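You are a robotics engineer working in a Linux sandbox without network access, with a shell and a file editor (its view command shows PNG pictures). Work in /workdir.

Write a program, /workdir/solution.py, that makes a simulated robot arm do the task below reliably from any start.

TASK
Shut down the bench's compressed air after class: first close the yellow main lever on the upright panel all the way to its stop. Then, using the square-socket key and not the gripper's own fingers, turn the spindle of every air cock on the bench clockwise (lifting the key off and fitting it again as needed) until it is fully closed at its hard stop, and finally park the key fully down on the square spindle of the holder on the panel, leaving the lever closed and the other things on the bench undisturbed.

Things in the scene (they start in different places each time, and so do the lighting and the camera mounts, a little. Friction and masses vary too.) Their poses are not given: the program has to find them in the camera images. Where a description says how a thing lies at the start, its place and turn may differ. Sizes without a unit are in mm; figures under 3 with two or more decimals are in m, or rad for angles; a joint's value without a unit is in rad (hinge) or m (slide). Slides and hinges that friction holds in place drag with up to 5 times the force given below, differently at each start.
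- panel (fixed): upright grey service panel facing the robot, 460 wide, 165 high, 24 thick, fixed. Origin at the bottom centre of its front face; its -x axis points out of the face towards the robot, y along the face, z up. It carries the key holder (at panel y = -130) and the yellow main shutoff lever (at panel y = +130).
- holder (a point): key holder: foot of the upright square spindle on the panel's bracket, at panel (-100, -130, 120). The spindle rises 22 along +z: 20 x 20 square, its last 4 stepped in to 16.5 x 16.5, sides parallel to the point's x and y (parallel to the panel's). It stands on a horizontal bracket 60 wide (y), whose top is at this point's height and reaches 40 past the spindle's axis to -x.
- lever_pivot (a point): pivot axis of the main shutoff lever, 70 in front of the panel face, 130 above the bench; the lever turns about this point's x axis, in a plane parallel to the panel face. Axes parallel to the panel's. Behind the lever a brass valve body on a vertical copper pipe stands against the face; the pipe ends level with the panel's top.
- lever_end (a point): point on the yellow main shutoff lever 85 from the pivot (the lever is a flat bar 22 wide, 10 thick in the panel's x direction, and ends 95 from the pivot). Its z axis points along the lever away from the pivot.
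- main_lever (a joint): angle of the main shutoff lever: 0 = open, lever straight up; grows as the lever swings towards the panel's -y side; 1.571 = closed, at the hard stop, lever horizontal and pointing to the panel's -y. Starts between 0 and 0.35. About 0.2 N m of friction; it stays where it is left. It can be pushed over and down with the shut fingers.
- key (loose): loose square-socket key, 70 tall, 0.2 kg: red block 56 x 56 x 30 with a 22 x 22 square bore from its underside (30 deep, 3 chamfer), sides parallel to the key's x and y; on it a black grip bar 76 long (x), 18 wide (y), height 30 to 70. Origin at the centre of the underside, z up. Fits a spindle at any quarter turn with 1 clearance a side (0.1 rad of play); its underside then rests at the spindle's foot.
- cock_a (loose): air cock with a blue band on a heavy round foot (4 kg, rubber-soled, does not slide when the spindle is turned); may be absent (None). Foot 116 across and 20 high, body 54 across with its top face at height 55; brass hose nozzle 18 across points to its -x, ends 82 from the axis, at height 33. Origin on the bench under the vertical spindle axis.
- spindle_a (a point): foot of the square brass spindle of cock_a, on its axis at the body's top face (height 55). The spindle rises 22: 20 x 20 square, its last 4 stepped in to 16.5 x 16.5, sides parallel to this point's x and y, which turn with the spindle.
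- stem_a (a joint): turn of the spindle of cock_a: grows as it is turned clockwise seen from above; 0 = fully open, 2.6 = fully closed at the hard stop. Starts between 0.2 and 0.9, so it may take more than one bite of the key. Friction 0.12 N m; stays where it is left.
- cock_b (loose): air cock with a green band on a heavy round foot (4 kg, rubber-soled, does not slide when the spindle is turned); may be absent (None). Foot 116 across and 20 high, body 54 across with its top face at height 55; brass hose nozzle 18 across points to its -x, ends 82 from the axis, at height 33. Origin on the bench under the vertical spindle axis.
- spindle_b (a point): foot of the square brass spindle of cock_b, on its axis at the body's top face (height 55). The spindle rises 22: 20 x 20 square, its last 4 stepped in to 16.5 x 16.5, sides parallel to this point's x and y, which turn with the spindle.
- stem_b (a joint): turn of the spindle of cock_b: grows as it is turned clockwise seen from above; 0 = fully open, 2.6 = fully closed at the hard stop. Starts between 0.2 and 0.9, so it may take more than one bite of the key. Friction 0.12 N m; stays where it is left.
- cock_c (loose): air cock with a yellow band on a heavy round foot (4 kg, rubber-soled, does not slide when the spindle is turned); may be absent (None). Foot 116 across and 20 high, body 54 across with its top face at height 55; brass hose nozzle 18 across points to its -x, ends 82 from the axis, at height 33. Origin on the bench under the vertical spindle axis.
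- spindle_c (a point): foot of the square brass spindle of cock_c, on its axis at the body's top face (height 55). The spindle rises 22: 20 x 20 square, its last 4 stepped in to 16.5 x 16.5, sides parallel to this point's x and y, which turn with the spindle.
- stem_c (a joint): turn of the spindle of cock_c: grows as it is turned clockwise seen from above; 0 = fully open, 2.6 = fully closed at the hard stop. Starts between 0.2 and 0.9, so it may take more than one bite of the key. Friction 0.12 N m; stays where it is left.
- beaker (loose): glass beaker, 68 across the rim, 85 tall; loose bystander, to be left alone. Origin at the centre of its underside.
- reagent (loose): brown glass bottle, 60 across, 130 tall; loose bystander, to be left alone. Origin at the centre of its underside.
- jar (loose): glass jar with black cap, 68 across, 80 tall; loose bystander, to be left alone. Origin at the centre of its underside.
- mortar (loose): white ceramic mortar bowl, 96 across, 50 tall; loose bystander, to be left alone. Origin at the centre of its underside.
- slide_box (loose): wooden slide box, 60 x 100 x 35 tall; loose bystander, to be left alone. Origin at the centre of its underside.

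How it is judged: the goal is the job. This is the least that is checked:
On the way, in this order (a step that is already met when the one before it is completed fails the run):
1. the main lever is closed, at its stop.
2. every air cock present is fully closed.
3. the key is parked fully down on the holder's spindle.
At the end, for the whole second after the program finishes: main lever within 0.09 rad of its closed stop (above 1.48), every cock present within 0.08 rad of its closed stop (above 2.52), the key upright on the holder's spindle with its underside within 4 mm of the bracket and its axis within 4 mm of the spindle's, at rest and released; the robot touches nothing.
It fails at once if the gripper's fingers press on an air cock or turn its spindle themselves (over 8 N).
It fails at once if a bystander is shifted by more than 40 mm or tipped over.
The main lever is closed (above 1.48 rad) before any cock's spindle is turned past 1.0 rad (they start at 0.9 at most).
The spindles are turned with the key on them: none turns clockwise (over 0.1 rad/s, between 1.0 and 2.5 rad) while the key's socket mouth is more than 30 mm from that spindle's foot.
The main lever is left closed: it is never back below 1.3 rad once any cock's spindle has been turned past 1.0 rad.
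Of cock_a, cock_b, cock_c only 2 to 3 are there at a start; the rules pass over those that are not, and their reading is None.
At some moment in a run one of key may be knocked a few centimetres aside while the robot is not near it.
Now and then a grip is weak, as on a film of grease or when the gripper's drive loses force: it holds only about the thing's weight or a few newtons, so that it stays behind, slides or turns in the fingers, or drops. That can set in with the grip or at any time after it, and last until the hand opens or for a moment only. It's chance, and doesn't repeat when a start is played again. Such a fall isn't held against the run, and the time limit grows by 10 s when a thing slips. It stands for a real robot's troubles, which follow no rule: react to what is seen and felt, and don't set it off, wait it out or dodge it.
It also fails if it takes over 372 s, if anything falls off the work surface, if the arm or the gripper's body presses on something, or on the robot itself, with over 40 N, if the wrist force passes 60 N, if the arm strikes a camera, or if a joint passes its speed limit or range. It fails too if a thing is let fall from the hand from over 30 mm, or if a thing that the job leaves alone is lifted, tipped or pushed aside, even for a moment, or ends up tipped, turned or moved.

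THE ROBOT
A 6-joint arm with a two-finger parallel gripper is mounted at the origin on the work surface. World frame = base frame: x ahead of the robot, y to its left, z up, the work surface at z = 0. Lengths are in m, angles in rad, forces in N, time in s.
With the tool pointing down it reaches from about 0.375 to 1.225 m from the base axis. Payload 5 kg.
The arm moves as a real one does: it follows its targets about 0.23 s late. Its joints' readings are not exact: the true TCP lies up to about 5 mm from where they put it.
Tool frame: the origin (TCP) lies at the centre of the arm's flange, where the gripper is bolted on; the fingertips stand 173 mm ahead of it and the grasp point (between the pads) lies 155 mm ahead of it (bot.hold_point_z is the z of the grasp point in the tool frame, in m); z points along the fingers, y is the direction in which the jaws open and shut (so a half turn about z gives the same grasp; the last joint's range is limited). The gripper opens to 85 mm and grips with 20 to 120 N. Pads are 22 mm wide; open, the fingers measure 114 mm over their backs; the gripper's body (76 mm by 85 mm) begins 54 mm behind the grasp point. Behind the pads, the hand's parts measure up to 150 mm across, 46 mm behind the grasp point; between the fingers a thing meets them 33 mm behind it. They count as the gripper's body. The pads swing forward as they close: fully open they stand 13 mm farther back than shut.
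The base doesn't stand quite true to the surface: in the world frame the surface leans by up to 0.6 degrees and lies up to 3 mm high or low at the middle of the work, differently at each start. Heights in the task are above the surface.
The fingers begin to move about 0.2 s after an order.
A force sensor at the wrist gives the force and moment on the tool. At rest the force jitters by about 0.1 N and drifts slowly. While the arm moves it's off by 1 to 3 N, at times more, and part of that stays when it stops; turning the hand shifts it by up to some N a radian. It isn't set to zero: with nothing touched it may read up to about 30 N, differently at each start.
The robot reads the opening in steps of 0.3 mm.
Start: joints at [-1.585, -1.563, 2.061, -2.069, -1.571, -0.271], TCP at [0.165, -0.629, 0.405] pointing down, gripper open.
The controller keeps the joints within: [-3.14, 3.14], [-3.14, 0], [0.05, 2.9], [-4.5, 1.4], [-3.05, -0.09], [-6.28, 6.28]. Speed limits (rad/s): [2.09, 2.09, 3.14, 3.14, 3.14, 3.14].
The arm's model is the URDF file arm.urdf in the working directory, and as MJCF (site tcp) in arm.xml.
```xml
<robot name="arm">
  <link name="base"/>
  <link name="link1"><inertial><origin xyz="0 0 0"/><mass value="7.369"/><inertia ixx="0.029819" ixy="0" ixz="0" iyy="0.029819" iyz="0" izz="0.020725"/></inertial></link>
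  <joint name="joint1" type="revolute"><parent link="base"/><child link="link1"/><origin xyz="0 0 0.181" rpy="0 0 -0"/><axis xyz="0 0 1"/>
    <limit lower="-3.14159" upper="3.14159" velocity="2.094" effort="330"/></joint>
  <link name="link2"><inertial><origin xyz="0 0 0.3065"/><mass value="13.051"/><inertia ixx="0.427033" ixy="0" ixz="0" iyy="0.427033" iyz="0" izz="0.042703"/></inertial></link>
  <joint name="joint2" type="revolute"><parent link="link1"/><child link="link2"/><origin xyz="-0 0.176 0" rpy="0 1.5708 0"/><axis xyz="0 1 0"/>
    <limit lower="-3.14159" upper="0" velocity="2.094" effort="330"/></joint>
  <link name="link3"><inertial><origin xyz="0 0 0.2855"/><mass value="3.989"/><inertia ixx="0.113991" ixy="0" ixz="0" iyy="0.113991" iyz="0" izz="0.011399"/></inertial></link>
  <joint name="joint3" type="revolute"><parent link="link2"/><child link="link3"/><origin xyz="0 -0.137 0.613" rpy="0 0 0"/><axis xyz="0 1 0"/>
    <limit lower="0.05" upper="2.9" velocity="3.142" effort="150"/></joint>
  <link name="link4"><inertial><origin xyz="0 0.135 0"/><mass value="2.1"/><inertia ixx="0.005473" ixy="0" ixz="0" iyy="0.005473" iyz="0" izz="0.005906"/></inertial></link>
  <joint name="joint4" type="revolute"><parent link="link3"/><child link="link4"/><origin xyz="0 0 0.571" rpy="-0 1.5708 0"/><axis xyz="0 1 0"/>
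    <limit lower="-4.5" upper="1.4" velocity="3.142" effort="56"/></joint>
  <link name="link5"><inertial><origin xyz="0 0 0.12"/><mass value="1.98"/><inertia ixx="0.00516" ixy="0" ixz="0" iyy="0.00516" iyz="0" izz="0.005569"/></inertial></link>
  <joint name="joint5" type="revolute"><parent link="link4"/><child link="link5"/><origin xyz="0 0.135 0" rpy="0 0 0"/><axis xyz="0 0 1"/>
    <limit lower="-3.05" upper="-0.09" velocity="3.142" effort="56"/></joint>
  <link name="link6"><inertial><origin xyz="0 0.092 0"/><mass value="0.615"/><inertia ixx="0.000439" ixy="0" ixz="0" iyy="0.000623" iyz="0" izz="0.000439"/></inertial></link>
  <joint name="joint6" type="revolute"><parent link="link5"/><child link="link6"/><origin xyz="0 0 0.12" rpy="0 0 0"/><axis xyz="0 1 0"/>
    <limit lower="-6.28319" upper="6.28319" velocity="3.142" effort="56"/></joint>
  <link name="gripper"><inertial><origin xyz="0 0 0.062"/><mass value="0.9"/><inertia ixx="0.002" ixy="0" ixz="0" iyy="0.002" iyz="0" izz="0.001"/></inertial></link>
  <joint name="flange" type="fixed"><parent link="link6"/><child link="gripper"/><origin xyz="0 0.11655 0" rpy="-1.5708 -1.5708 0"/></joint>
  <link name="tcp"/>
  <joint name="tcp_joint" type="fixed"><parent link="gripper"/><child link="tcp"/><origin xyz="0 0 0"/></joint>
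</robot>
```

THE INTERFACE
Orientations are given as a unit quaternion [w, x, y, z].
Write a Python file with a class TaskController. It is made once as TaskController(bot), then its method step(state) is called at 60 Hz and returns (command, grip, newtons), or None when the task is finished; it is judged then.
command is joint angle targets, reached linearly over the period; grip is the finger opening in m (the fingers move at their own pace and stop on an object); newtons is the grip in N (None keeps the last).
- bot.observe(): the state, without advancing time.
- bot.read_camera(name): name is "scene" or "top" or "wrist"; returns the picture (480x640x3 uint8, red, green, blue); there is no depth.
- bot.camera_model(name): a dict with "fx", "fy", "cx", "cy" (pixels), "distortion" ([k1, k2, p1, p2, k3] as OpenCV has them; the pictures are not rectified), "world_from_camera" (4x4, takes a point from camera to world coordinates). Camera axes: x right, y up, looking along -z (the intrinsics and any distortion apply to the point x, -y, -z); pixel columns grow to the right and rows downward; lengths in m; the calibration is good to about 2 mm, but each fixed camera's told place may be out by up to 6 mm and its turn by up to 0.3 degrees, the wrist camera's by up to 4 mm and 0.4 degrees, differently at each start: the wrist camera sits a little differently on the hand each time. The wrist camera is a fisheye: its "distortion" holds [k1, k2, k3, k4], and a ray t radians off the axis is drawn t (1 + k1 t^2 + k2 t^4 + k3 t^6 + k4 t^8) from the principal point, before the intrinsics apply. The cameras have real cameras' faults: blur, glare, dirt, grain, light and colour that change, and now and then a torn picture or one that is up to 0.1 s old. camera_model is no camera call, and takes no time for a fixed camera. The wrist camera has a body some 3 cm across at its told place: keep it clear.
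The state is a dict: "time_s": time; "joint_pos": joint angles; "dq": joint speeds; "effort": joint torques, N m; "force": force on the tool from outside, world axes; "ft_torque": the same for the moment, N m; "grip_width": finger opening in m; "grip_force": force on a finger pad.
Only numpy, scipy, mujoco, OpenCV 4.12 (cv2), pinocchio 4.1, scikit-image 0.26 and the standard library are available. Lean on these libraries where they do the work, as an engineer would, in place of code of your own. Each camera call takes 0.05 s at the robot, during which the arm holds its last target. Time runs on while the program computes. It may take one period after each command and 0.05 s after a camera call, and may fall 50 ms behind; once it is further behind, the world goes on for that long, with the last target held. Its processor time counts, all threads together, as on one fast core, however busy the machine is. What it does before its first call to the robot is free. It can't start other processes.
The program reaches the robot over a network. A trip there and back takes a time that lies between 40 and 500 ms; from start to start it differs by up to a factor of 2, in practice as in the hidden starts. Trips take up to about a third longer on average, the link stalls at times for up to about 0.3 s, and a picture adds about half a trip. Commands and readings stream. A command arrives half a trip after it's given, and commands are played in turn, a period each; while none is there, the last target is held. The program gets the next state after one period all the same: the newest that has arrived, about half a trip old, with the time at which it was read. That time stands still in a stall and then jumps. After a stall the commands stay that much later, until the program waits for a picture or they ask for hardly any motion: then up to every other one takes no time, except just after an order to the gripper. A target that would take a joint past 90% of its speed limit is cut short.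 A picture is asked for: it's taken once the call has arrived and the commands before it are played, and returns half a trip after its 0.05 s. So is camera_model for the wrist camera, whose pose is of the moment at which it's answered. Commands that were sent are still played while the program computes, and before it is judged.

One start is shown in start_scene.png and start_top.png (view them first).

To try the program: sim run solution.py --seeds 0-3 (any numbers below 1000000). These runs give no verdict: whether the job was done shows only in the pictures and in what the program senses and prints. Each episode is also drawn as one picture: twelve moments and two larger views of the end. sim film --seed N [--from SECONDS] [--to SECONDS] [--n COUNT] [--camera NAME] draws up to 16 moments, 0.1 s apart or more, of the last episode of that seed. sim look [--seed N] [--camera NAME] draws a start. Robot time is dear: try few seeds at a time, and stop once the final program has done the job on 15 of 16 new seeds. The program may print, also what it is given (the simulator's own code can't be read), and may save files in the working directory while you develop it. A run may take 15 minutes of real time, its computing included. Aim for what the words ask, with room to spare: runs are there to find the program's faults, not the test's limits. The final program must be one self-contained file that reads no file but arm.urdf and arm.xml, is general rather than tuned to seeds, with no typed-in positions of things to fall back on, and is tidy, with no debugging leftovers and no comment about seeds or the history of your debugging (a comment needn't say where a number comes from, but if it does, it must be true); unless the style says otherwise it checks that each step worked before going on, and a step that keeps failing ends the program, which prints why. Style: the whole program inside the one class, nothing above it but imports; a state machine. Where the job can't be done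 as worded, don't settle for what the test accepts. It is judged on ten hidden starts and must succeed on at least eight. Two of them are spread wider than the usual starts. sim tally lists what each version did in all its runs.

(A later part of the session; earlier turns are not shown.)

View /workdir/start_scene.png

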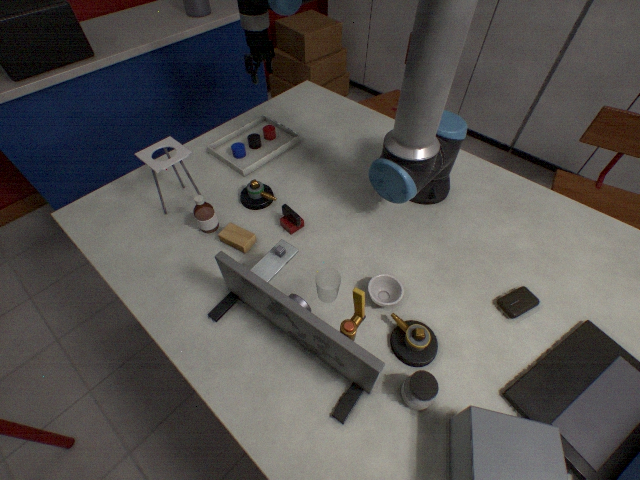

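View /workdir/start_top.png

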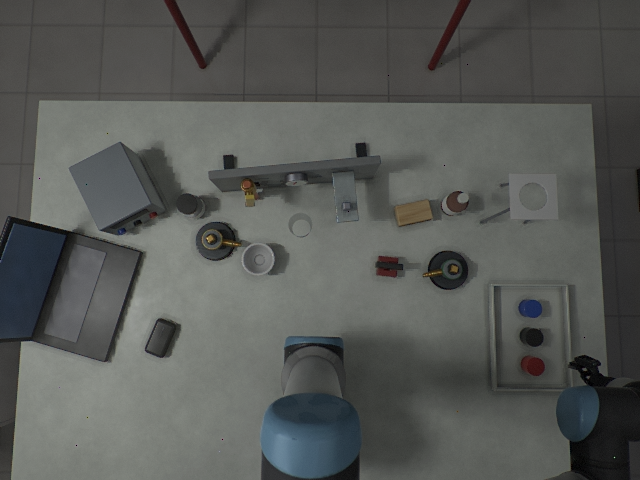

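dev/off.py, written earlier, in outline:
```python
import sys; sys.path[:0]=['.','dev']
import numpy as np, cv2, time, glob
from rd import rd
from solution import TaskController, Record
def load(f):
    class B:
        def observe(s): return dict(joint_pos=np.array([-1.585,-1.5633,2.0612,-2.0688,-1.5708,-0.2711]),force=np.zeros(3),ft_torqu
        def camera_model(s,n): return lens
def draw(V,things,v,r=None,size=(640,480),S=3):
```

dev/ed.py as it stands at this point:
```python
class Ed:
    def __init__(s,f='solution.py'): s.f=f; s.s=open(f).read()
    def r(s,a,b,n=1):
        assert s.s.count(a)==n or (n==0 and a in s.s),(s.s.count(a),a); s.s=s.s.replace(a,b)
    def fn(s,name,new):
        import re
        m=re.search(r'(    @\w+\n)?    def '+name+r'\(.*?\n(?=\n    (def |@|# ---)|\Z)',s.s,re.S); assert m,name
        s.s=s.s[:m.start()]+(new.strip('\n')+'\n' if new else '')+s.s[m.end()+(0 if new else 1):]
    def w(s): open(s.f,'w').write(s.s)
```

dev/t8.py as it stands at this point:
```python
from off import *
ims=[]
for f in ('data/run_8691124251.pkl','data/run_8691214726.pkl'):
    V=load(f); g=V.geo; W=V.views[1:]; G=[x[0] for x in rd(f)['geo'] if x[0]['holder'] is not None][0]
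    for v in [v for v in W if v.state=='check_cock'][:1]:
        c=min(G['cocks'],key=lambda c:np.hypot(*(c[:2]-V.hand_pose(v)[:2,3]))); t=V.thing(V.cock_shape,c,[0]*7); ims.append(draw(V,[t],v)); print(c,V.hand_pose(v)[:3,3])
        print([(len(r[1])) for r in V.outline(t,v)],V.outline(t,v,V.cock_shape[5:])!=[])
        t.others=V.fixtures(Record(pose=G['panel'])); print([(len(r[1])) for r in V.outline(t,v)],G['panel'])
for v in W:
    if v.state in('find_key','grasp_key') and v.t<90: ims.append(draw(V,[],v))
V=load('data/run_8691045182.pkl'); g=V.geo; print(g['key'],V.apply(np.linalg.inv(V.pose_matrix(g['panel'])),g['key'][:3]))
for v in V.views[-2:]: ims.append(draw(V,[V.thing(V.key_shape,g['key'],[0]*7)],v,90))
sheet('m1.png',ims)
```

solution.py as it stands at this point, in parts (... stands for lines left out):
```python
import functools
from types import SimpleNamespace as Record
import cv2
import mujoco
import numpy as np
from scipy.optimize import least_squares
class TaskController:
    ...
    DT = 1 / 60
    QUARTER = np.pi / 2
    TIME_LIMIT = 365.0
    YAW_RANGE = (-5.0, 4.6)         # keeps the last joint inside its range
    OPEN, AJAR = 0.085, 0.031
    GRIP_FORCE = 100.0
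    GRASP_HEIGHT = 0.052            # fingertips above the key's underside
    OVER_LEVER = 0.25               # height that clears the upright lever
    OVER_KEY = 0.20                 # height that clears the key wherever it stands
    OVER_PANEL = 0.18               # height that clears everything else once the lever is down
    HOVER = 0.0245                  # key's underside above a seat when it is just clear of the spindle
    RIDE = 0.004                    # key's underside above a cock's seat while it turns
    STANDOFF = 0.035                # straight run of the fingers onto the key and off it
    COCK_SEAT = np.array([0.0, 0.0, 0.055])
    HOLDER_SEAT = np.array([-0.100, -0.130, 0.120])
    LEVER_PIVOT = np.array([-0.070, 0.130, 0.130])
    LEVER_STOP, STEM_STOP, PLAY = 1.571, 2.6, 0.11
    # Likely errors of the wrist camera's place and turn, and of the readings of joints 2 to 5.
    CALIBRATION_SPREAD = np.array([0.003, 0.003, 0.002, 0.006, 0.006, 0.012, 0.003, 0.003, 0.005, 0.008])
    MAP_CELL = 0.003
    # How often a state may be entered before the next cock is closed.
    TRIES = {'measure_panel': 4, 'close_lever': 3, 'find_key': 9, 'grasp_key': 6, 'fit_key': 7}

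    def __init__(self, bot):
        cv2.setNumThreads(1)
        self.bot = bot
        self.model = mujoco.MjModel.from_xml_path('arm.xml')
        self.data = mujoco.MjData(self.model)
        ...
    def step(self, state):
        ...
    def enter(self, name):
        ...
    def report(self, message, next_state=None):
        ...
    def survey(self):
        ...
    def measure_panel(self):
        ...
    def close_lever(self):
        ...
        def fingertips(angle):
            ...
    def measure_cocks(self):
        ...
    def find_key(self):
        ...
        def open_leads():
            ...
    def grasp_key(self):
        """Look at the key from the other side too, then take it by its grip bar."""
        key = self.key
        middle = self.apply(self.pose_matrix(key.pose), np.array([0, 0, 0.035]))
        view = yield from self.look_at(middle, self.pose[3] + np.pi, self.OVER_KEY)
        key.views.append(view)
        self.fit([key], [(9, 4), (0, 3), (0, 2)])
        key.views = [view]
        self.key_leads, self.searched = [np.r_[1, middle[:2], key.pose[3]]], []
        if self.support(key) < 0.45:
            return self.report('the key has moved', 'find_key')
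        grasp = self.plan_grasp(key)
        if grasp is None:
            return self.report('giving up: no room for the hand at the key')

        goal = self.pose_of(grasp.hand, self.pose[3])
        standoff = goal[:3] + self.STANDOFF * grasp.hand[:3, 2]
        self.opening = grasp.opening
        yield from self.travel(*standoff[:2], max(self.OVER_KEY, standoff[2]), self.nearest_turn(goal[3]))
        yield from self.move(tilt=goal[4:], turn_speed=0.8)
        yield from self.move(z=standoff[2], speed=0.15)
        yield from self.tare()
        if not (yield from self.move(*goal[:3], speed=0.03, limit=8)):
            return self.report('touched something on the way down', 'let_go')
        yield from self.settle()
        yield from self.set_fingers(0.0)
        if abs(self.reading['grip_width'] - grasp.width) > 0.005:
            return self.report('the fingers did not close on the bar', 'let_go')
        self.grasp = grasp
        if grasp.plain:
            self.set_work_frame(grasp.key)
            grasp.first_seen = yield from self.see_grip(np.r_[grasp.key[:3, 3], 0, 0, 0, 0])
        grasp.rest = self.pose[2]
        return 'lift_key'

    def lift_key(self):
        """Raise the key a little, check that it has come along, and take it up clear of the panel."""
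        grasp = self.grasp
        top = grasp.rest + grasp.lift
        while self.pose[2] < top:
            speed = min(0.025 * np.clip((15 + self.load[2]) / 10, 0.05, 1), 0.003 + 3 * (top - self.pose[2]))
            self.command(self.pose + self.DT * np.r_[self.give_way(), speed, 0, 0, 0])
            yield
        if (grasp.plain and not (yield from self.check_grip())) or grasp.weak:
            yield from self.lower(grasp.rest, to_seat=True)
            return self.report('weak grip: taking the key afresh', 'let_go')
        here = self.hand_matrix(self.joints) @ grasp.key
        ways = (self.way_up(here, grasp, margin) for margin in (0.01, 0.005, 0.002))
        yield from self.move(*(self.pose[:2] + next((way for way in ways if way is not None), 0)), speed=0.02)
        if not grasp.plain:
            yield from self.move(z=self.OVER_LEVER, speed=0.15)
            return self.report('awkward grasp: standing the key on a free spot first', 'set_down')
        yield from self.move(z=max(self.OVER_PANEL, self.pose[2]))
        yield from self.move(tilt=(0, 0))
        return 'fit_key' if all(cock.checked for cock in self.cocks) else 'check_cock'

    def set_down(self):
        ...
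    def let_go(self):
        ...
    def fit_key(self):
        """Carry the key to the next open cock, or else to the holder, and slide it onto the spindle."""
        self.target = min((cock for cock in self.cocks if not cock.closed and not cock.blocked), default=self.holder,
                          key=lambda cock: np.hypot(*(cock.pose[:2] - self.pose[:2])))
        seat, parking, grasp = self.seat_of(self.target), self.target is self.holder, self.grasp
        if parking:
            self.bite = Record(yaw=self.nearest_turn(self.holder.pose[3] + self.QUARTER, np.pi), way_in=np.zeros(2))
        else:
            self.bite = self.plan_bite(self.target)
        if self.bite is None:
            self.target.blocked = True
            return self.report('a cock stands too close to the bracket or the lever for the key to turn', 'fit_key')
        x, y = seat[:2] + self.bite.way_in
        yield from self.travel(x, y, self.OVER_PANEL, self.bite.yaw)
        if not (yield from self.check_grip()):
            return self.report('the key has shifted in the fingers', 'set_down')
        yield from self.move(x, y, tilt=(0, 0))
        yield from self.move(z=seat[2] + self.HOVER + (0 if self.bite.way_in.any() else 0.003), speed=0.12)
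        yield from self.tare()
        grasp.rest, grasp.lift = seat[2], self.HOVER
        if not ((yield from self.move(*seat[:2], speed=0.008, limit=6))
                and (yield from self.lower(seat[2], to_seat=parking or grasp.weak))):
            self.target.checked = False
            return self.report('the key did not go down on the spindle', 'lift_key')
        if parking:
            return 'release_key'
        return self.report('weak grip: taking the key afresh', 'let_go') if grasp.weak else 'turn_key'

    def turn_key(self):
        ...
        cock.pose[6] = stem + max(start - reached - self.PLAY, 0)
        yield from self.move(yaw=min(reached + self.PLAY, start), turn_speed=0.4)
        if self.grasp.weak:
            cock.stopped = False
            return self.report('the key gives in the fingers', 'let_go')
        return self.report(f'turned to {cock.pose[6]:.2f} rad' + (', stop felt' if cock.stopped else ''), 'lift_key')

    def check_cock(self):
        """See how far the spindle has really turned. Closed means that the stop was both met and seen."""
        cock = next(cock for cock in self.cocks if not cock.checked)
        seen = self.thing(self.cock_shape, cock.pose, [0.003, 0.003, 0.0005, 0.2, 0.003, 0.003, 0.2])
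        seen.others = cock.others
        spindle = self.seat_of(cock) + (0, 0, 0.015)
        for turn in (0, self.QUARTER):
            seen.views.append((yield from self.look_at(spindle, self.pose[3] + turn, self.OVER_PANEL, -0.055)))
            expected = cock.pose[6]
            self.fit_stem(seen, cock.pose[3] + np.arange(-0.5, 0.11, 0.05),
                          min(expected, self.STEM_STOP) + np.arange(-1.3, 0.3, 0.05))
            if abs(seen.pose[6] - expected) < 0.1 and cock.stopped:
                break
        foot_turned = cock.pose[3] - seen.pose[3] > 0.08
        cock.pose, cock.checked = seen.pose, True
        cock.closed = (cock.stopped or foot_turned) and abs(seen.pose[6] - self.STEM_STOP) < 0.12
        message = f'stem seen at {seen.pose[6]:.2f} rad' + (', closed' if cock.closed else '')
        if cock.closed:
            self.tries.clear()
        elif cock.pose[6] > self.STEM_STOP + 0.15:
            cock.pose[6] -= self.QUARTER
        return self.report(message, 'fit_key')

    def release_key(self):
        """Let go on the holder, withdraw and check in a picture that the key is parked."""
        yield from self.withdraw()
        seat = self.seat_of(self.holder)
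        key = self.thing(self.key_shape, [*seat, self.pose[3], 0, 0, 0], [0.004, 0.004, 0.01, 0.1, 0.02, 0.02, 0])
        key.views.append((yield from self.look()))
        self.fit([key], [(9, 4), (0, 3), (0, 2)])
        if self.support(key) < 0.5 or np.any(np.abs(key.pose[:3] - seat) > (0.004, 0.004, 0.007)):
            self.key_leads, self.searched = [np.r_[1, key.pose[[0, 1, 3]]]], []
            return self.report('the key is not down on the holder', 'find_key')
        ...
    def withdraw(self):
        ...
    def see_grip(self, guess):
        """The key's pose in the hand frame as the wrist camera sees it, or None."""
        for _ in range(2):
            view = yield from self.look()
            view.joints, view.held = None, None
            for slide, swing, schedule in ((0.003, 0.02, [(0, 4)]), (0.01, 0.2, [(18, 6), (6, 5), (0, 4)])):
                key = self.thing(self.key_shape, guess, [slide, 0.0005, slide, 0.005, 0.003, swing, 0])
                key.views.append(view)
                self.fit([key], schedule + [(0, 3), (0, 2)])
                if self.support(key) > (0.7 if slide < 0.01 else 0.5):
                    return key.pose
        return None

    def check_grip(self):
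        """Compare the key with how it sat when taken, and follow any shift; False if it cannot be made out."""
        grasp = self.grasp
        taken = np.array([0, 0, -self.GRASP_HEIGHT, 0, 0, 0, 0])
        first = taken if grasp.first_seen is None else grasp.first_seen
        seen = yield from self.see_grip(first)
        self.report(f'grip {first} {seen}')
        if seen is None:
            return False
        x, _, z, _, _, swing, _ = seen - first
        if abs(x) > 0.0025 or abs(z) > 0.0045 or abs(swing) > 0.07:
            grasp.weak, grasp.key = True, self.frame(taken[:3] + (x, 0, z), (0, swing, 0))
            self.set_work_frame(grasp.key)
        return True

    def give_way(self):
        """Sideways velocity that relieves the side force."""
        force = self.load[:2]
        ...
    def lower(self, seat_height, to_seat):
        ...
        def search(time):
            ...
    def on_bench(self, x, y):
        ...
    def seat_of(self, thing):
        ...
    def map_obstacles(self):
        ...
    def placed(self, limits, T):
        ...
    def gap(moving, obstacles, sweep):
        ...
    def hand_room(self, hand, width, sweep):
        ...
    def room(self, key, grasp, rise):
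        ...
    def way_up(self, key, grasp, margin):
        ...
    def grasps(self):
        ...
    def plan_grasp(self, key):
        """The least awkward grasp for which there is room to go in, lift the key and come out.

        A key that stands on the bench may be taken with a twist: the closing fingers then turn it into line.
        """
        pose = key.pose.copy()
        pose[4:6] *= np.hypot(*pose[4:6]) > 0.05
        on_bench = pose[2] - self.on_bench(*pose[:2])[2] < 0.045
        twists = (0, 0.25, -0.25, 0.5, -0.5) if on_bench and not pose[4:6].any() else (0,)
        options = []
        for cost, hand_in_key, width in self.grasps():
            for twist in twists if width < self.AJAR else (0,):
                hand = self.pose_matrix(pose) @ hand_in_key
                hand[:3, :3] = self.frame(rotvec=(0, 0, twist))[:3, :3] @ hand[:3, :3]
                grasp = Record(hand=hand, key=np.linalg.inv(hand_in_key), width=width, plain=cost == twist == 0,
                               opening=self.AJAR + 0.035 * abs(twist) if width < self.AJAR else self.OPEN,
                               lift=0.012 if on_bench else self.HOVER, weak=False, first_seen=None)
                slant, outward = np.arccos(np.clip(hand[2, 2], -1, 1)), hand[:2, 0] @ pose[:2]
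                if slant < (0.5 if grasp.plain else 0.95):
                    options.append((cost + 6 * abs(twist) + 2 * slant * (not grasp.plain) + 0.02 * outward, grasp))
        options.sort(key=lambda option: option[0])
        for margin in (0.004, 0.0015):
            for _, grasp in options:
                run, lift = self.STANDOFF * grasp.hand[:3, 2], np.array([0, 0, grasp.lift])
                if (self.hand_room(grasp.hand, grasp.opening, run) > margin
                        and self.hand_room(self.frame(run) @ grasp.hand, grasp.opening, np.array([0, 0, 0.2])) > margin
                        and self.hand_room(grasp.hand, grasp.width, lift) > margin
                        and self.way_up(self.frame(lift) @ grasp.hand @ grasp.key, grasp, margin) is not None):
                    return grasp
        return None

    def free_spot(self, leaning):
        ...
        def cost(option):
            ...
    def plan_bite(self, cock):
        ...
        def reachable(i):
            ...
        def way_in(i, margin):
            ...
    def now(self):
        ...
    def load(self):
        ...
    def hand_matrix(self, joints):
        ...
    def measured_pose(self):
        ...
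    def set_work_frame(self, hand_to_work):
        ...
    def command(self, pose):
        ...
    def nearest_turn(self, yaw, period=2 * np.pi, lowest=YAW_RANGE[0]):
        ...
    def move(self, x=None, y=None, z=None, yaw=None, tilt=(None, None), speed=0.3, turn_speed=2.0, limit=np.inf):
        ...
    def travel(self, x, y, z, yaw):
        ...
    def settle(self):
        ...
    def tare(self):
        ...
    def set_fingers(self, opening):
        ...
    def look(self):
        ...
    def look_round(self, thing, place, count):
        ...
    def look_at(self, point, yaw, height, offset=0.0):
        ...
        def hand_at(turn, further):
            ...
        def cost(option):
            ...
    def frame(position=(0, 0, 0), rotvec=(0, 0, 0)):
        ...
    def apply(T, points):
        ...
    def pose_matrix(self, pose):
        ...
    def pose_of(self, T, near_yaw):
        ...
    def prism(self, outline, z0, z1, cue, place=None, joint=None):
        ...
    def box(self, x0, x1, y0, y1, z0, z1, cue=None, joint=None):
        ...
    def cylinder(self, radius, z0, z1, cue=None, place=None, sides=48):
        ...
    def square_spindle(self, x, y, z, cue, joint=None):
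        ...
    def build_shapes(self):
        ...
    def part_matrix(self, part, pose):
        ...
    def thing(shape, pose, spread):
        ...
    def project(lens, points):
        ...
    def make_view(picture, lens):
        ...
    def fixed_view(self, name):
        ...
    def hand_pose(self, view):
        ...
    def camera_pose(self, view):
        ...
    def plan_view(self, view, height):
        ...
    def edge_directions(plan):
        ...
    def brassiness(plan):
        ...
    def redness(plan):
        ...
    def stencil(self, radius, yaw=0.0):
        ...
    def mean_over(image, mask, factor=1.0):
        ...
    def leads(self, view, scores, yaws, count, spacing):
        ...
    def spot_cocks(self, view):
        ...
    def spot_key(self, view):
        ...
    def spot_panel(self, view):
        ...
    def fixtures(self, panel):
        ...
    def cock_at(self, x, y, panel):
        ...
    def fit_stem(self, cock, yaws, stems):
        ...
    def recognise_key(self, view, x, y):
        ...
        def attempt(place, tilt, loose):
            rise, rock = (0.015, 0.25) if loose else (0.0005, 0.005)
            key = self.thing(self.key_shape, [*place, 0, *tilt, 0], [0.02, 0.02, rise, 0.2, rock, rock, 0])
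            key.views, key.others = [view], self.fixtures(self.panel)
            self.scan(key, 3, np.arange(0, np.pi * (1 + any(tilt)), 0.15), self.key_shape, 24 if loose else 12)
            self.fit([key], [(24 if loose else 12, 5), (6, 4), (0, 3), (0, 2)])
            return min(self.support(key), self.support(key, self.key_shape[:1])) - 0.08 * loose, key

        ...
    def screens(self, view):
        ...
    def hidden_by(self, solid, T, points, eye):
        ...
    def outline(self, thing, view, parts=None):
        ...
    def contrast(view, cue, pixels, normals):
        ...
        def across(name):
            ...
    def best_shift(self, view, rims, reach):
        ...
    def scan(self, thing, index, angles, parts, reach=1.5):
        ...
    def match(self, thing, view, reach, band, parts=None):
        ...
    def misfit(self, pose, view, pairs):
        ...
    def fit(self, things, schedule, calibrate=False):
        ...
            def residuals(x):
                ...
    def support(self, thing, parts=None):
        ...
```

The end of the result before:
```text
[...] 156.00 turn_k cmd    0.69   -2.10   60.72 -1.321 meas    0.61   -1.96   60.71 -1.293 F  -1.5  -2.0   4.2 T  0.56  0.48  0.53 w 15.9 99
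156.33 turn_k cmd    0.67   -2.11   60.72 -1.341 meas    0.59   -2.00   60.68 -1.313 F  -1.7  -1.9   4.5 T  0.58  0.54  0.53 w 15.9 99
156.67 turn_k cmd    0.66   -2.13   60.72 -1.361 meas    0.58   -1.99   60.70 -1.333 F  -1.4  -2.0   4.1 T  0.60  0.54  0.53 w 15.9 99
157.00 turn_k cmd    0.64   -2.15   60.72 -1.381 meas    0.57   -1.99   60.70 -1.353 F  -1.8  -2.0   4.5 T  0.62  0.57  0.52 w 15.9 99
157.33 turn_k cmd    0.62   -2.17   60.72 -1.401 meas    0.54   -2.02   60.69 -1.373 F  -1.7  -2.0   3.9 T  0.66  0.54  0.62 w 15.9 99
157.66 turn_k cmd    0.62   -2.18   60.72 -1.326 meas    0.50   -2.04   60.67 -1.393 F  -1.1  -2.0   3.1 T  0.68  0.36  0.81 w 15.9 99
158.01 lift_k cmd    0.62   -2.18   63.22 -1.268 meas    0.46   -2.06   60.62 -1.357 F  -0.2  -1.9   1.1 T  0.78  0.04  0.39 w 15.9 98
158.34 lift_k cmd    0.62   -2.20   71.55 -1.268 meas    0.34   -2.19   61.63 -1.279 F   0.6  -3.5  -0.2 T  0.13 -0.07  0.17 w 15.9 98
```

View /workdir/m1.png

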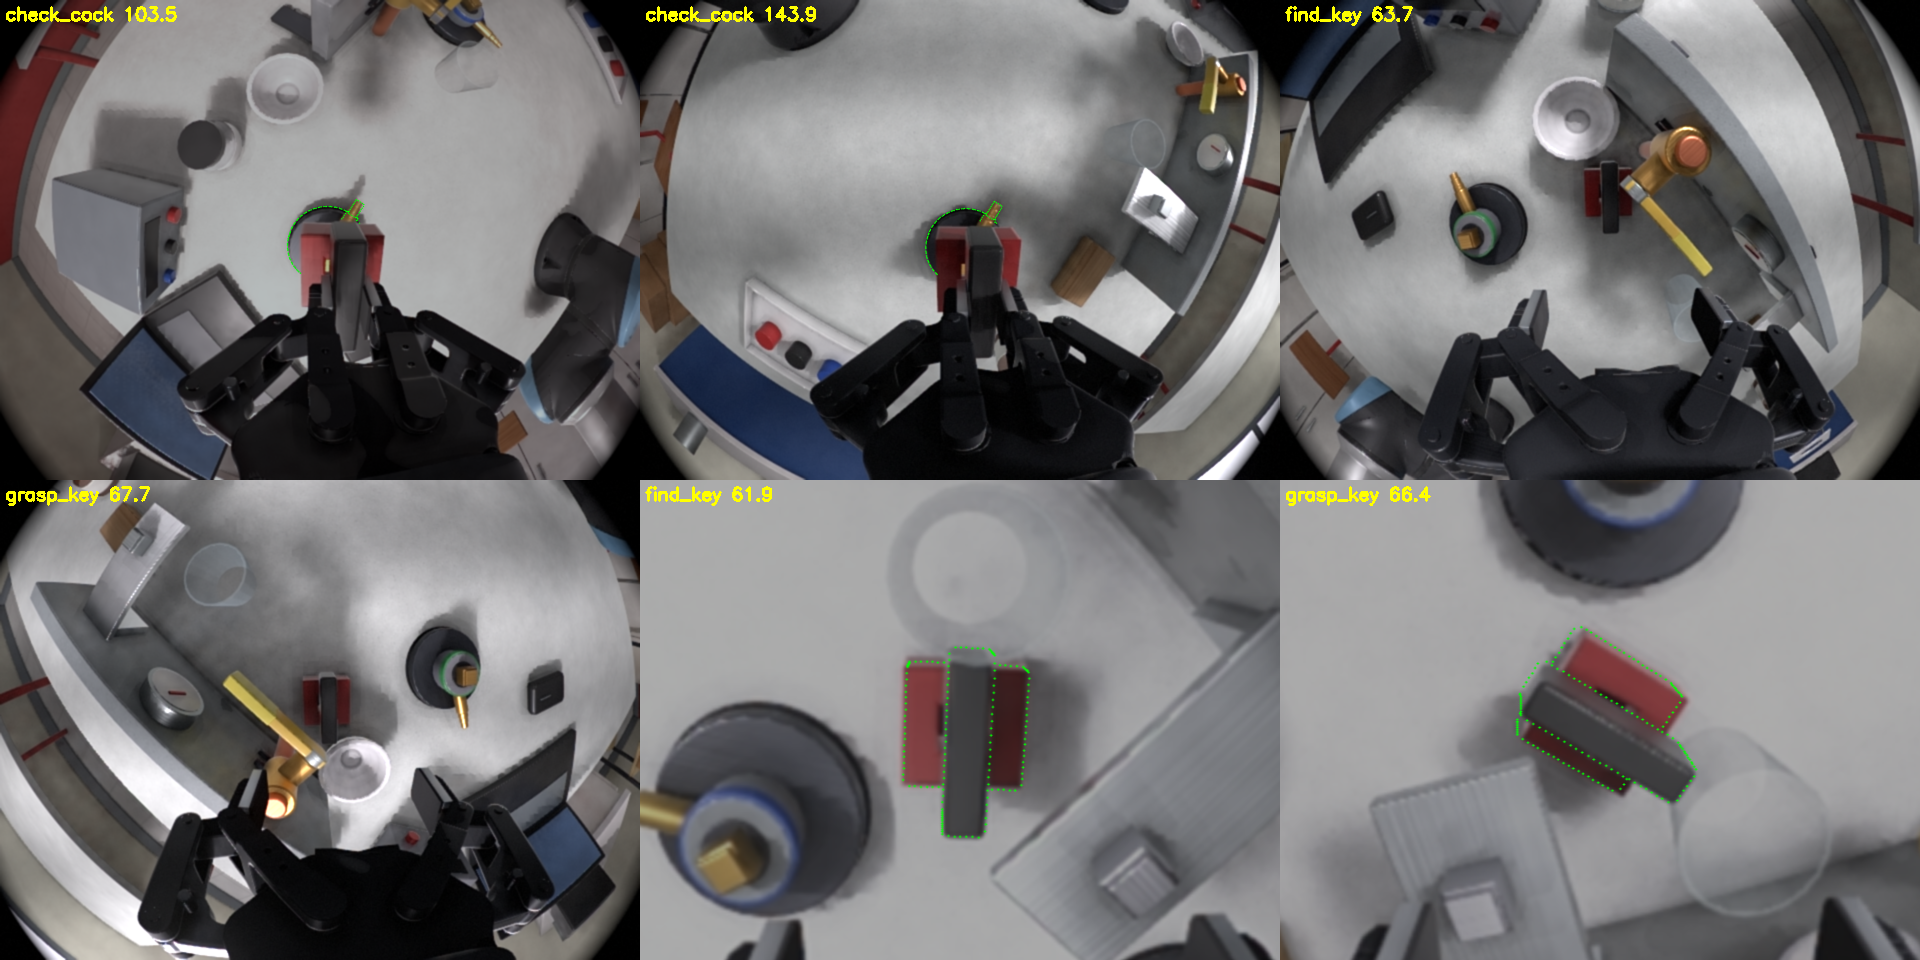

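```bash
cd /workdir; cat > dev/t8.py <<'E'
from off import *
ims=[]
for f in ('data/run_8691198884.pkl','data/run_8691124251.pkl','data/run_8691214726.pkl'):
    V=load(f); W=V.views[1:]; g=V.geo; k=g['key']
    vs=[v for v in W if v.state in('find_key','grasp_key')][-3:]; H=V.hand_pose(vs[2]); print('key',k,'in hand',V.apply(np.linalg.inv(H),k[:3]),'yaws',[V.pose_of(V.hand_pose(v),0)[3].round(2) for v in vs])
    for u,sz in ((vs[:1],.0005),(vs[1:2],.0005),(vs[:2],.0005),(vs[:2],.004),(vs[:1],.01),(vs[1:2],.01)):
        t=V.thing(V.key_shape,k,[.02,.02,sz,.2,.005,.005,0]); t.views=u; V.fit([t],[(6,4),(0,3),(0,2),(0,2)]); print('  ',len(u),sz,V.apply(np.linalg.inv(H),t.pose[:3])*1e3,round(V.support(t),2))
    t=V.thing(V.key_shape,k,[0]*7); vs[2].held=None
    ims+=[draw(V,[t],v,r) for v,r in zip(vs,(45,45,75))]
sheet('m1.png',ims)
E
python dev/t8.py
```

View /workdir/m1.png

```text
key [ 0.4734 -0.2358 -0.0005  1.8163  0.0014 -0.0004  0.    ] in hand [ 0.0004  0.0002 -0.0523] yaws [np.float64(-1.4), np.float64(1.75), np.float64(1.82)]
   1 0.0005 [  0.8527   0.504  -52.4895] 0.88
   1 0.0005 [ -0.0495   0.0777 -52.4312] 0.79
   2 0.0005 [  0.327    0.244  -52.4416] 0.83
   2 0.004 [  0.1855   0.3352 -53.3637] 0.83
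   1 0.01 [  1.3621   1.4431 -60.353 ] 0.95
   1 0.01 [ -2.3462  -0.232  -58.2123] 0.83
key [ 0.4576  0.1461  0.0008  1.3455  0.0018 -0.001   0.    ] in hand [ 0.0001 -0.0005 -0.0523] yaws [np.float64(1.4), np.float64(-1.75), np.float64(-1.8)]
   1 0.0005 [  0.0194  -0.5282 -52.5448] 0.91
   1 0.0005 [  0.2064  -0.5261 -52.4739] 0.8
   2 0.0005 [  0.0281  -0.5655 -52.724 ] 0.87
   2 0.004 [ -0.0278  -0.5515 -54.2261] 0.87
   1 0.01 [  1.2896  -0.1022 -58.8038] 0.93
   1 0.01 [ -1.9045  -0.9778 -57.7857] 0.82
key [ 0.2859 -0.2669  0.0003  0.7886 -0.0091  0.0147  0.    ] in hand [-0.0002 -0.0004 -0.0523] yaws [np.float64(-2.37), np.float64(0.77), np.float64(-2.35)]
   1 0.0005 [ -0.7678  -0.5068 -52.4411] 0.85
   1 0.0005 [  0.0815  -0.4354 -52.4475] 0.94
   2 0.0005 [ -0.1884  -0.447  -52.3374] 0.87
   2 0.004 [ -0.1786  -0.4496 -52.3926] 0.87
   1 0.01 [ -3.3547  -0.7807 -57.6761] 0.92
   1 0.01 [  0.6149  -0.3438 -54.4669] 0.98
```

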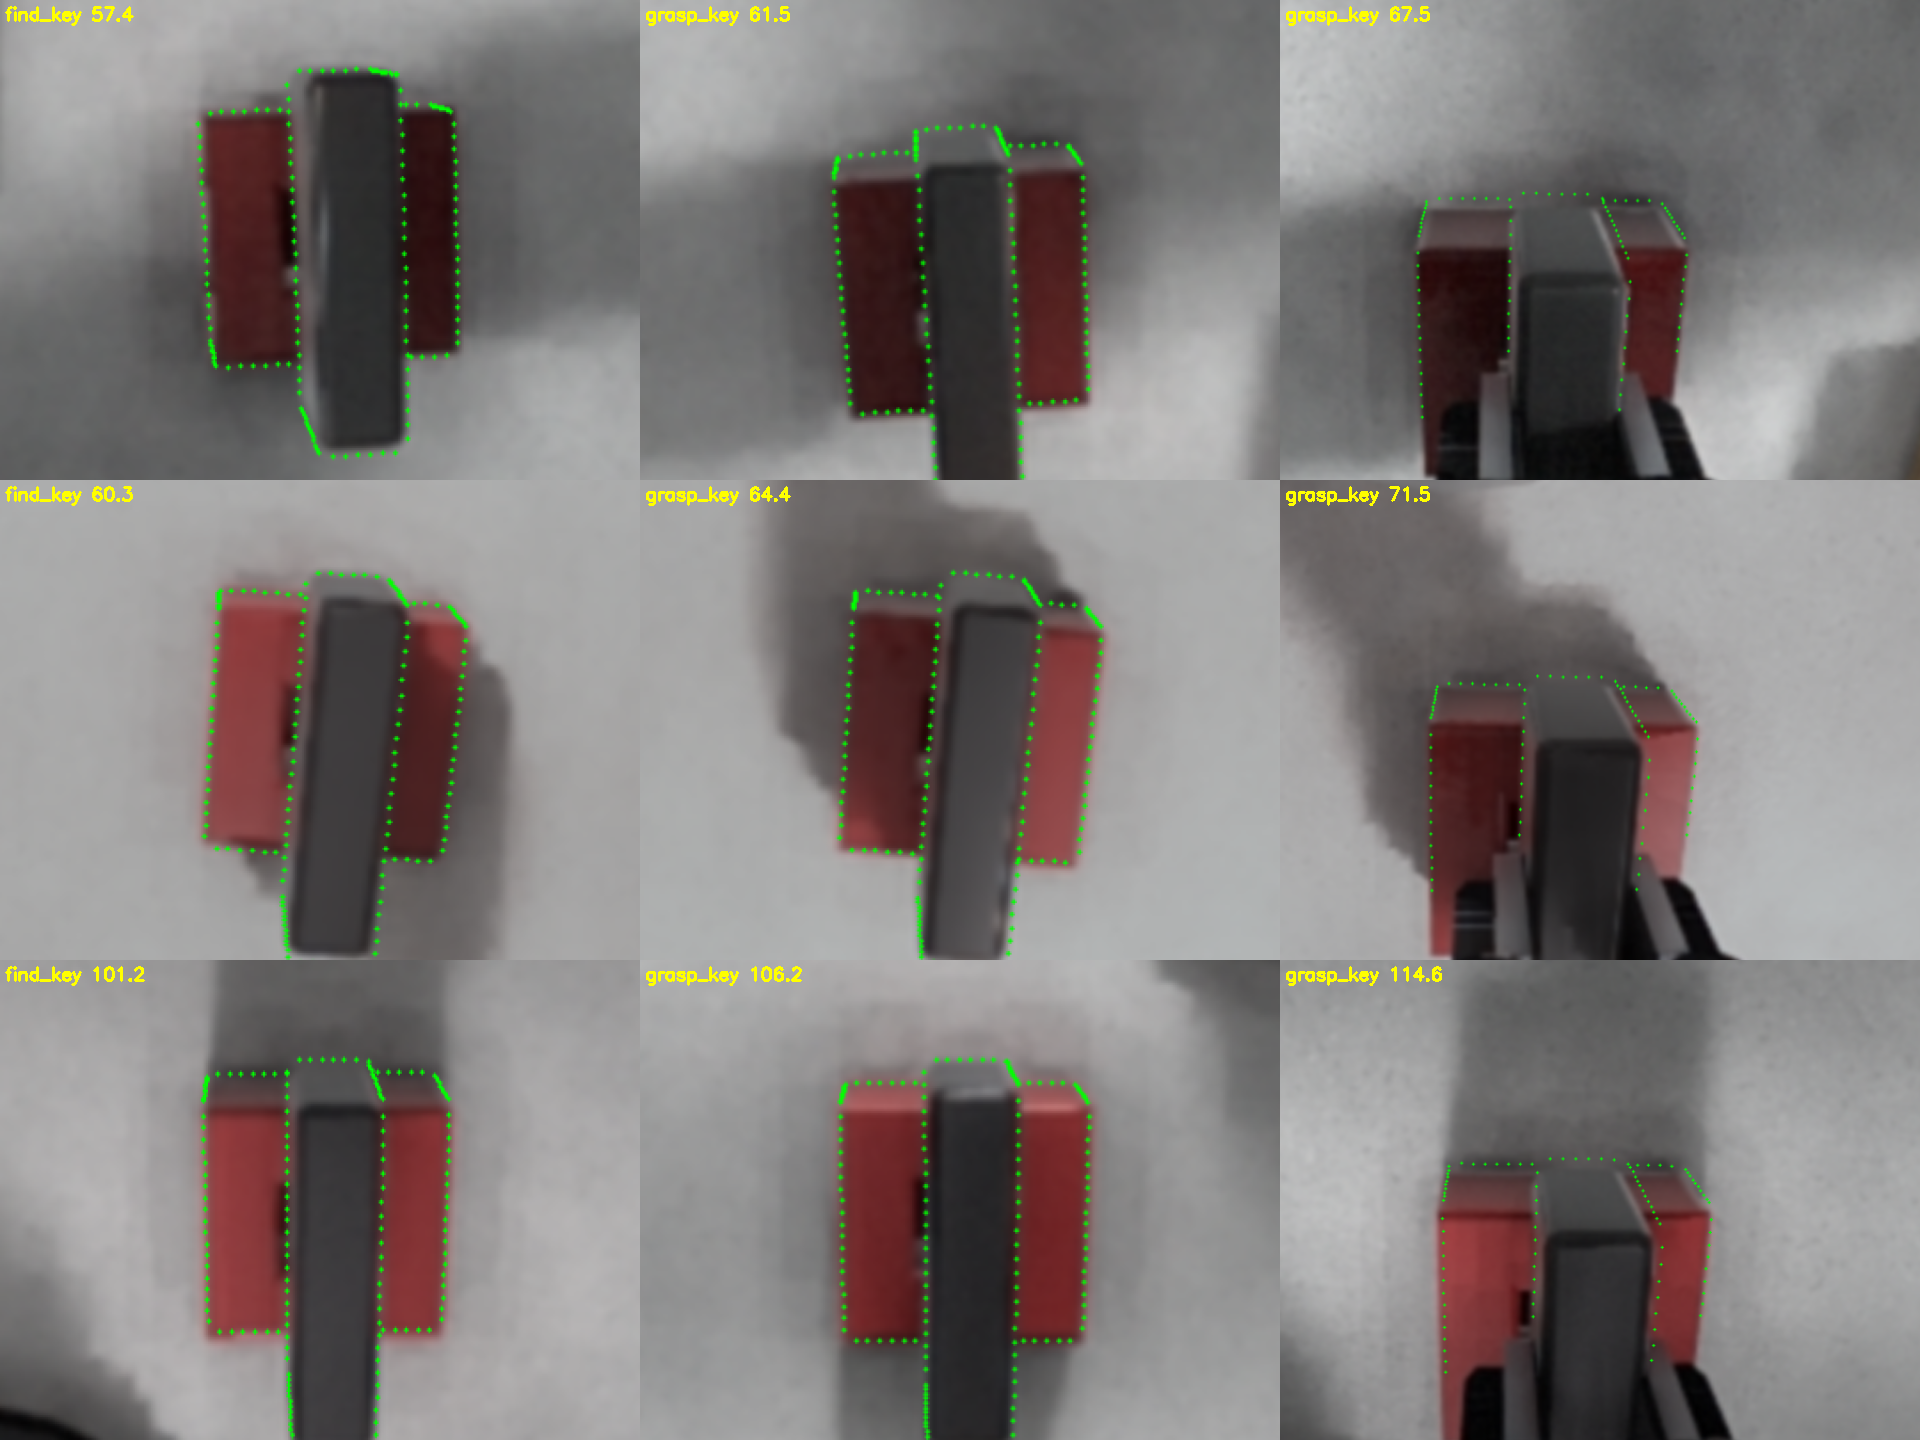

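```bash
cd /workdir; cat > dev/e6.py <<'E'
from ed import Ed
e=Ed()
e.r("        self.panel_shape[0].creases = True\n","""        for part in (self.panel_shape[0], *self.key_shape):     # their upper edges show better than their lower rims
            part.creases = True
""")
e.fn('grasps','''
    def grasps(self):
        """Ways to take the key as (cost, hand in the key's frame, width): the plain one, then awkward ones."""
        yield 0.0, self.frame((0, 0, self.GRASP_HEIGHT)), 0.018
        for lean in np.radians(np.arange(0, 91, 15)):
            along = self.frame(rotvec=(0, -lean, 0)) @ self.frame((0, 0, -0.009))
            for shift in (-0.027, -0.014, 0.0, 0.014, 0.027):
                hand = self.frame((shift, 0, 0.058 - lean / 250)) @ along
                if self.apply(np.linalg.inv(hand), self.key_corners[8:])[:, 2].max() < 0.046:     # short of the palm
                    yield 1 + lean + 5 * abs(shift), hand, 0.018
            yield 1.3 + lean, self.frame((0, 0, 0.046), (0, 0, self.QUARTER)) @ along, 0.076
''')
e.r("""        for cost, hand_in_key, width in self.grasps():
            for twist in twists if width < self.AJAR else (0,):
                hand = self.pose_matrix(pose) @ hand_in_key
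""","""        for (cost, hand_in_key, width), side in itertools.product(self.grasps(), (0, np.pi)):
            for twist in twists if width < self.AJAR else (0,):
                hand = self.pose_matrix(pose) @ self.frame(rotvec=(0, 0, side)) @ hand_in_key
""")
e.r("import functools\n","import functools\nimport itertools\n")
e.w()
E
python dev/e6.py; cat >> dev/t8.py <<'E'
for f in ('data/run_8691198884.pkl','data/run_8691124251.pkl','data/run_8691214726.pkl','data/run_7843261446.pkl','data/run_7843134685.pkl','data/run_7365370961.pkl','data/run_7843000400.pkl'):
    V=load(f); o=[]
    for v in [v for v in V.views if v.state in('lift_key','fit_key') and v.held is not None and abs(v.held[1,1])>.9][:7]:
        v.joints=None; v.held=None; t=V.thing(V.key_shape,[0,0,-.052,0,0,0,0],[.003,.0005,.003,.005,.003,.02,0]); t.views=[v]; V.fit([t],[(0,4),(0,3),(0,2)]); o.append((t.pose[0]*1e3,t.pose[2]*1e3,t.pose[5]*100,V.support(t)))
    print(f,'\n',np.array(o).T.round(1))
E
python dev/t8.py
```

```text
key [ 0.4734 -0.2358 -0.0005  1.8163  0.0014 -0.0004  0.    ] in hand [ 0.0004  0.0002 -0.0523] yaws [np.float64(-1.4), np.float64(1.75), np.float64(1.82)]
   1 0.0005 [  0.1124   0.2963 -52.54  ] 0.92
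   1 0.0005 [ -0.4966   0.1253 -52.4858] 0.86
   2 0.0005 [ -0.2004   0.2319 -52.5485] 0.9
   2 0.004 [ -0.2919   0.3015 -53.4231] 0.9
   1 0.01 [  0.6808   0.9018 -58.0048] 0.92
   1 0.01 [ -1.9086  -0.1197 -57.1638] 0.92
key [ 0.4576  0.1461  0.0008  1.3455  0.0018 -0.001   0.    ] in hand [ 0.0001 -0.0005 -0.0523] yaws [np.float64(1.4), np.float64(-1.75), np.float64(-1.8)]
   1 0.0005 [ -0.6954  -0.5136 -52.518 ] 0.87
   1 0.0005 [ -0.3564  -0.513  -52.5339] 0.9
   2 0.0005 [ -0.526   -0.5274 -52.8361] 0.9
   2 0.004 [ -0.5094  -0.5579 -54.2117] 0.9
   1 0.01 [  0.6009  -0.2618 -57.1112] 0.92
   1 0.01 [ -1.3871  -0.8441 -56.7518] 0.91
key [ 0.2859 -0.2669  0.0003  0.7886 -0.0091  0.0147  0.    ] in hand [-0.0002 -0.0004 -0.0523] yaws [np.float64(-2.37), np.float64(0.77), np.float64(-2.35)]
   1 0.0005 [ -0.8741  -0.5013 -52.4276] 0.93
   1 0.0005 [  0.41    -0.3741 -52.5112] 0.92
   2 0.0005 [ -0.3676  -0.4497 -52.219 ] 0.88
   2 0.004 [ -0.3787  -0.4534 -52.105 ] 0.89
   1 0.01 [ -1.6331  -0.5958 -54.6473] 0.94
   1 0.01 [  2.2816  -0.1579 -57.6147] 1.0
data/run_8691198884.pkl 
 [[ -2.1  -1.6  -1.6  -2.9  -1.6  -3.2  -1.5]
 [-53.6 -52.9 -52.  -53.5 -53.5 -54.4 -52.8]
 [  0.4  -0.4   0.6   0.5  -1.1   0.3   0.1]
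 [  0.8   0.8   0.9   0.8   0.8   0.8   0.8]]
data/run_8691124251.pkl 
 [[ -1.6  -1.9  -1.   -1.9  -1.7  -1.9  -1.5]
 [-56.  -54.6 -53.8 -54.4 -52.6 -56.3 -55.9]
 [  1.    0.7   1.1   1.1  -0.    0.6   1.2]
 [  0.9   0.8   0.8   0.7   0.8   0.9   0.8]]
data/run_8691214726.pkl 
 [[ -2.6  -2.5  -1.1  -2.6  -1.6  -2.7  -1.7]
 [-52.9 -52.7 -50.8 -52.9 -52.  -53.  -52. ]
 [  0.8   0.8   0.1   0.8   0.1   1.    0.2]
 [  0.9   0.9   0.7   0.9   0.8   0.9   0.9]]
data/run_7843261446.pkl 
 [[ -1.2  -1.7  -0.4  -0.5  -0.7  -0.7  -1.1]
 [-53.2 -52.5 -51.1 -51.7 -51.  -51.6 -53.1]
 [  1.    0.9   1.    0.8   1.4   1.3  -1. ]
 [  0.8   0.8   0.8   0.8   0.8   0.7   0.7]]
data/run_7843134685.pkl 
 [[ -1.4  -1.4  -2.1  -1.1  -0.8  -0.9  -1. ]
 [-55.2 -54.9 -53.9 -55.6 -54.1 -55.3 -54.2]
 [  0.9   1.1  -0.1   0.6   0.6   0.5   0.9]
 [  0.9   0.9   0.8   0.9   0.9   0.8   0.8]]
data/run_7365370961.pkl 
 [[  0.3   0.    0.2   0.1  -0.4]
 [-50.4 -49.9 -51.  -49.7 -51.9]
 [  1.1  -0.6   1.   -1.    1.4]
 [  0.9   0.8   0.9   0.8   0.8]]
data/run_7843000400.pkl 
 [[ -0.5  -0.2   1.5  -0.4  -0.8  -0.5  -1.1]
 [-52.2 -52.6 -51.  -53.  -52.9 -53.8 -53.6]
 [ -0.4  -0.3   0.2   1.    1.2   1.1  -0.1]
 [  0.8   0.8   0.7   0.9   0.8   0.8   0.7]]
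```

```bash
cd /workdir; cat > dev/e7.py <<'E'
from ed import Ed
e=Ed()
e.fn('check_cock','''
    def check_cock(self):
        """See how far the spindle has really turned. Closed means that the stop was both met and seen."""
        cock = next(cock for cock in self.cocks if not cock.checked)
        yaw, felt_stem = cock.pose[[3, 6]]
        seen = self.thing(self.cock_shape, cock.pose, [0.003, 0.003, 0.0005, 0.2, 0.003, 0.003, 0.2])
        seen.others = cock.others
        for turn in (0, self.QUARTER):
            spindle = self.seat_of(cock) + (0, 0, 0.015)
            seen.views.append((yield from self.look_at(spindle, self.pose[3] + turn, self.OVER_PANEL, -0.055)))
            self.fit_stem(seen, yaw + np.arange(-0.5, 0.11, 0.05), min(felt_stem, self.STEM_STOP) + np.arange(-1.3, 0.3, 0.05))
            foot_turned = yaw - seen.pose[3] > 0.1 and self.support(seen, self.cock_shape[3:5]) > 0.4
            stem = seen.pose[6] + (0 if foot_turned else yaw - seen.pose[3])
            visible = self.support(seen, self.cock_shape[5:]) > 0.25
            if visible and cock.stopped and abs(stem - felt_stem) < 0.12:
                break
        if not visible:
            return self.report('the spindle cannot be made out', 'check_cock')
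        if foot_turned or np.hypot(*(seen.pose[:2] - cock.pose[:2])) > 0.002:
            cock.pose[:2], cock.pose[3] = seen.pose[:2], seen.pose[3] if foot_turned else yaw
        cock.pose[6] = (stem + felt_stem) / 2 if abs(stem - felt_stem) < 0.2 and not foot_turned else stem
        cock.checked, cock.closed = True, (cock.stopped or foot_turned) and -0.07 < cock.pose[6] - self.STEM_STOP < 0.2
        if cock.closed:
            self.tries.clear()
        elif cock.pose[6] > self.STEM_STOP + 0.15:      # a square looks the same a quarter turn earlier
            cock.pose[6] -= self.QUARTER
        return self.report(f'stem seen at {stem:.2f} rad' + (', closed' if cock.closed else ''), 'fit_key')
''')
e.r("'fit_key': 7}","'fit_key': 7, 'check_cock': 7}")
e.r("""            grasp.first_seen = yield from self.see_grip(np.r_[grasp.key[:3, 3], 0, 0, 0, 0])
""","""            planned = np.r_[grasp.key[:3, 3], 0, 0, 0, 0]
            seen = yield from self.see_grip(planned)
            grasp.seen = planned if seen is None else seen
            grasp.key = self.frame((planned + grasp.seen)[:3] * (0.5, 0, 0.5))
            self.set_work_frame(grasp.key)
""")
e.r("""        if grasp.plain:
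            self.set_work_frame(grasp.key)
""","        if grasp.plain:\n")
e.r("weak=False, first_seen=None","weak=False")
e.fn('check_grip','''
    def check_grip(self):
        """Compare the key with how it sat in the fingers, and follow any shift; False if it cannot be made out."""
        grasp = self.grasp
        seen = yield from self.see_grip(grasp.seen)
        self.report(f'grip {grasp.seen} {seen}')
        if seen is None:
            return False
        if np.any(np.abs(seen - grasp.seen)[[0, 2, 5]] > (0.003, 0.005, 0.07)):
            grasp.weak, grasp.seen, grasp.key = True, seen, self.frame(seen[:3], (0, seen[5], 0))
            self.set_work_frame(grasp.key)
        return True
''')
e.r("(0.0005, 0.005)","(0.0015, 0.005)"); e.r("- 0.08 * loose","- 0.15 * loose")
e.r("        key.views.append(view)\n        self.fit([key], [(9, 4)","        key.views.append(view)\n        key.spread[2] = max(key.spread[2], 0.003)\n        self.fit([key], [(9, 4)")
e.r("np.hypot(*pose[4:6]) > 0.05","np.hypot(*pose[4:6]) > 0.08")
e.w()
E
python dev/e7.py; cat > dev/t8.py <<'E'
from off import *
V=load('data/run_8691045182.pkl'); g=V.geo; V.panel=V.thing(V.panel_shape,g['panel'],[0]*7); V.holder=V.thing(V.panel_shape,g['holder'],[0]*7); V.cocks=[Record(pose=c) for c in g['cocks']]; V.map_obstacles()
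k=V.recognise_key(V.views[-2],.543,-.025); k.views.append(V.views[-1]); k.spread[2]=.003; V.fit([k],[(9,4),(0,3),(0,2)]); print(k.pose,V.support(k),V.apply(np.linalg.inv(V.pose_matrix(g['panel'])),k.pose[:3]))
p=V.plan_grasp(k); print(p and (V.pose_of(p.hand,0),V.pose_of(np.linalg.inv(p.key),0),p.width,p.opening,V.way_up(V.frame((0,0,p.lift))@p.hand@p.key,p,.002)))
E
python dev/t8.py
```

```text
[  0.0 s] survey: keys [(np.float64(0.84), array([ 0.5426, -0.0254, -0.0019,  0.8601, -0.0004, -0.0004,  0.    ])), (np.float64(0.84), array([ 0.5426, -0.0254, -0.0019,  0.8603, -0.0004, -0.0004,  0.    ]))]
[ 0.5431 -0.0256 -0.0026  0.8523 -0.003   0.0007  0.    ] 0.8337349397590361 [-0.1225 -0.0745 -0.0021]
(array([ 0.5593, -0.007 ,  0.0456, -1.7893,  0.    , -0.2618]), array([-0.0247,  0.    ,  0.0483,  0.    ,  0.    , -0.2618]), 0.018, 0.0485, array([-0.015,  0.026]))
```

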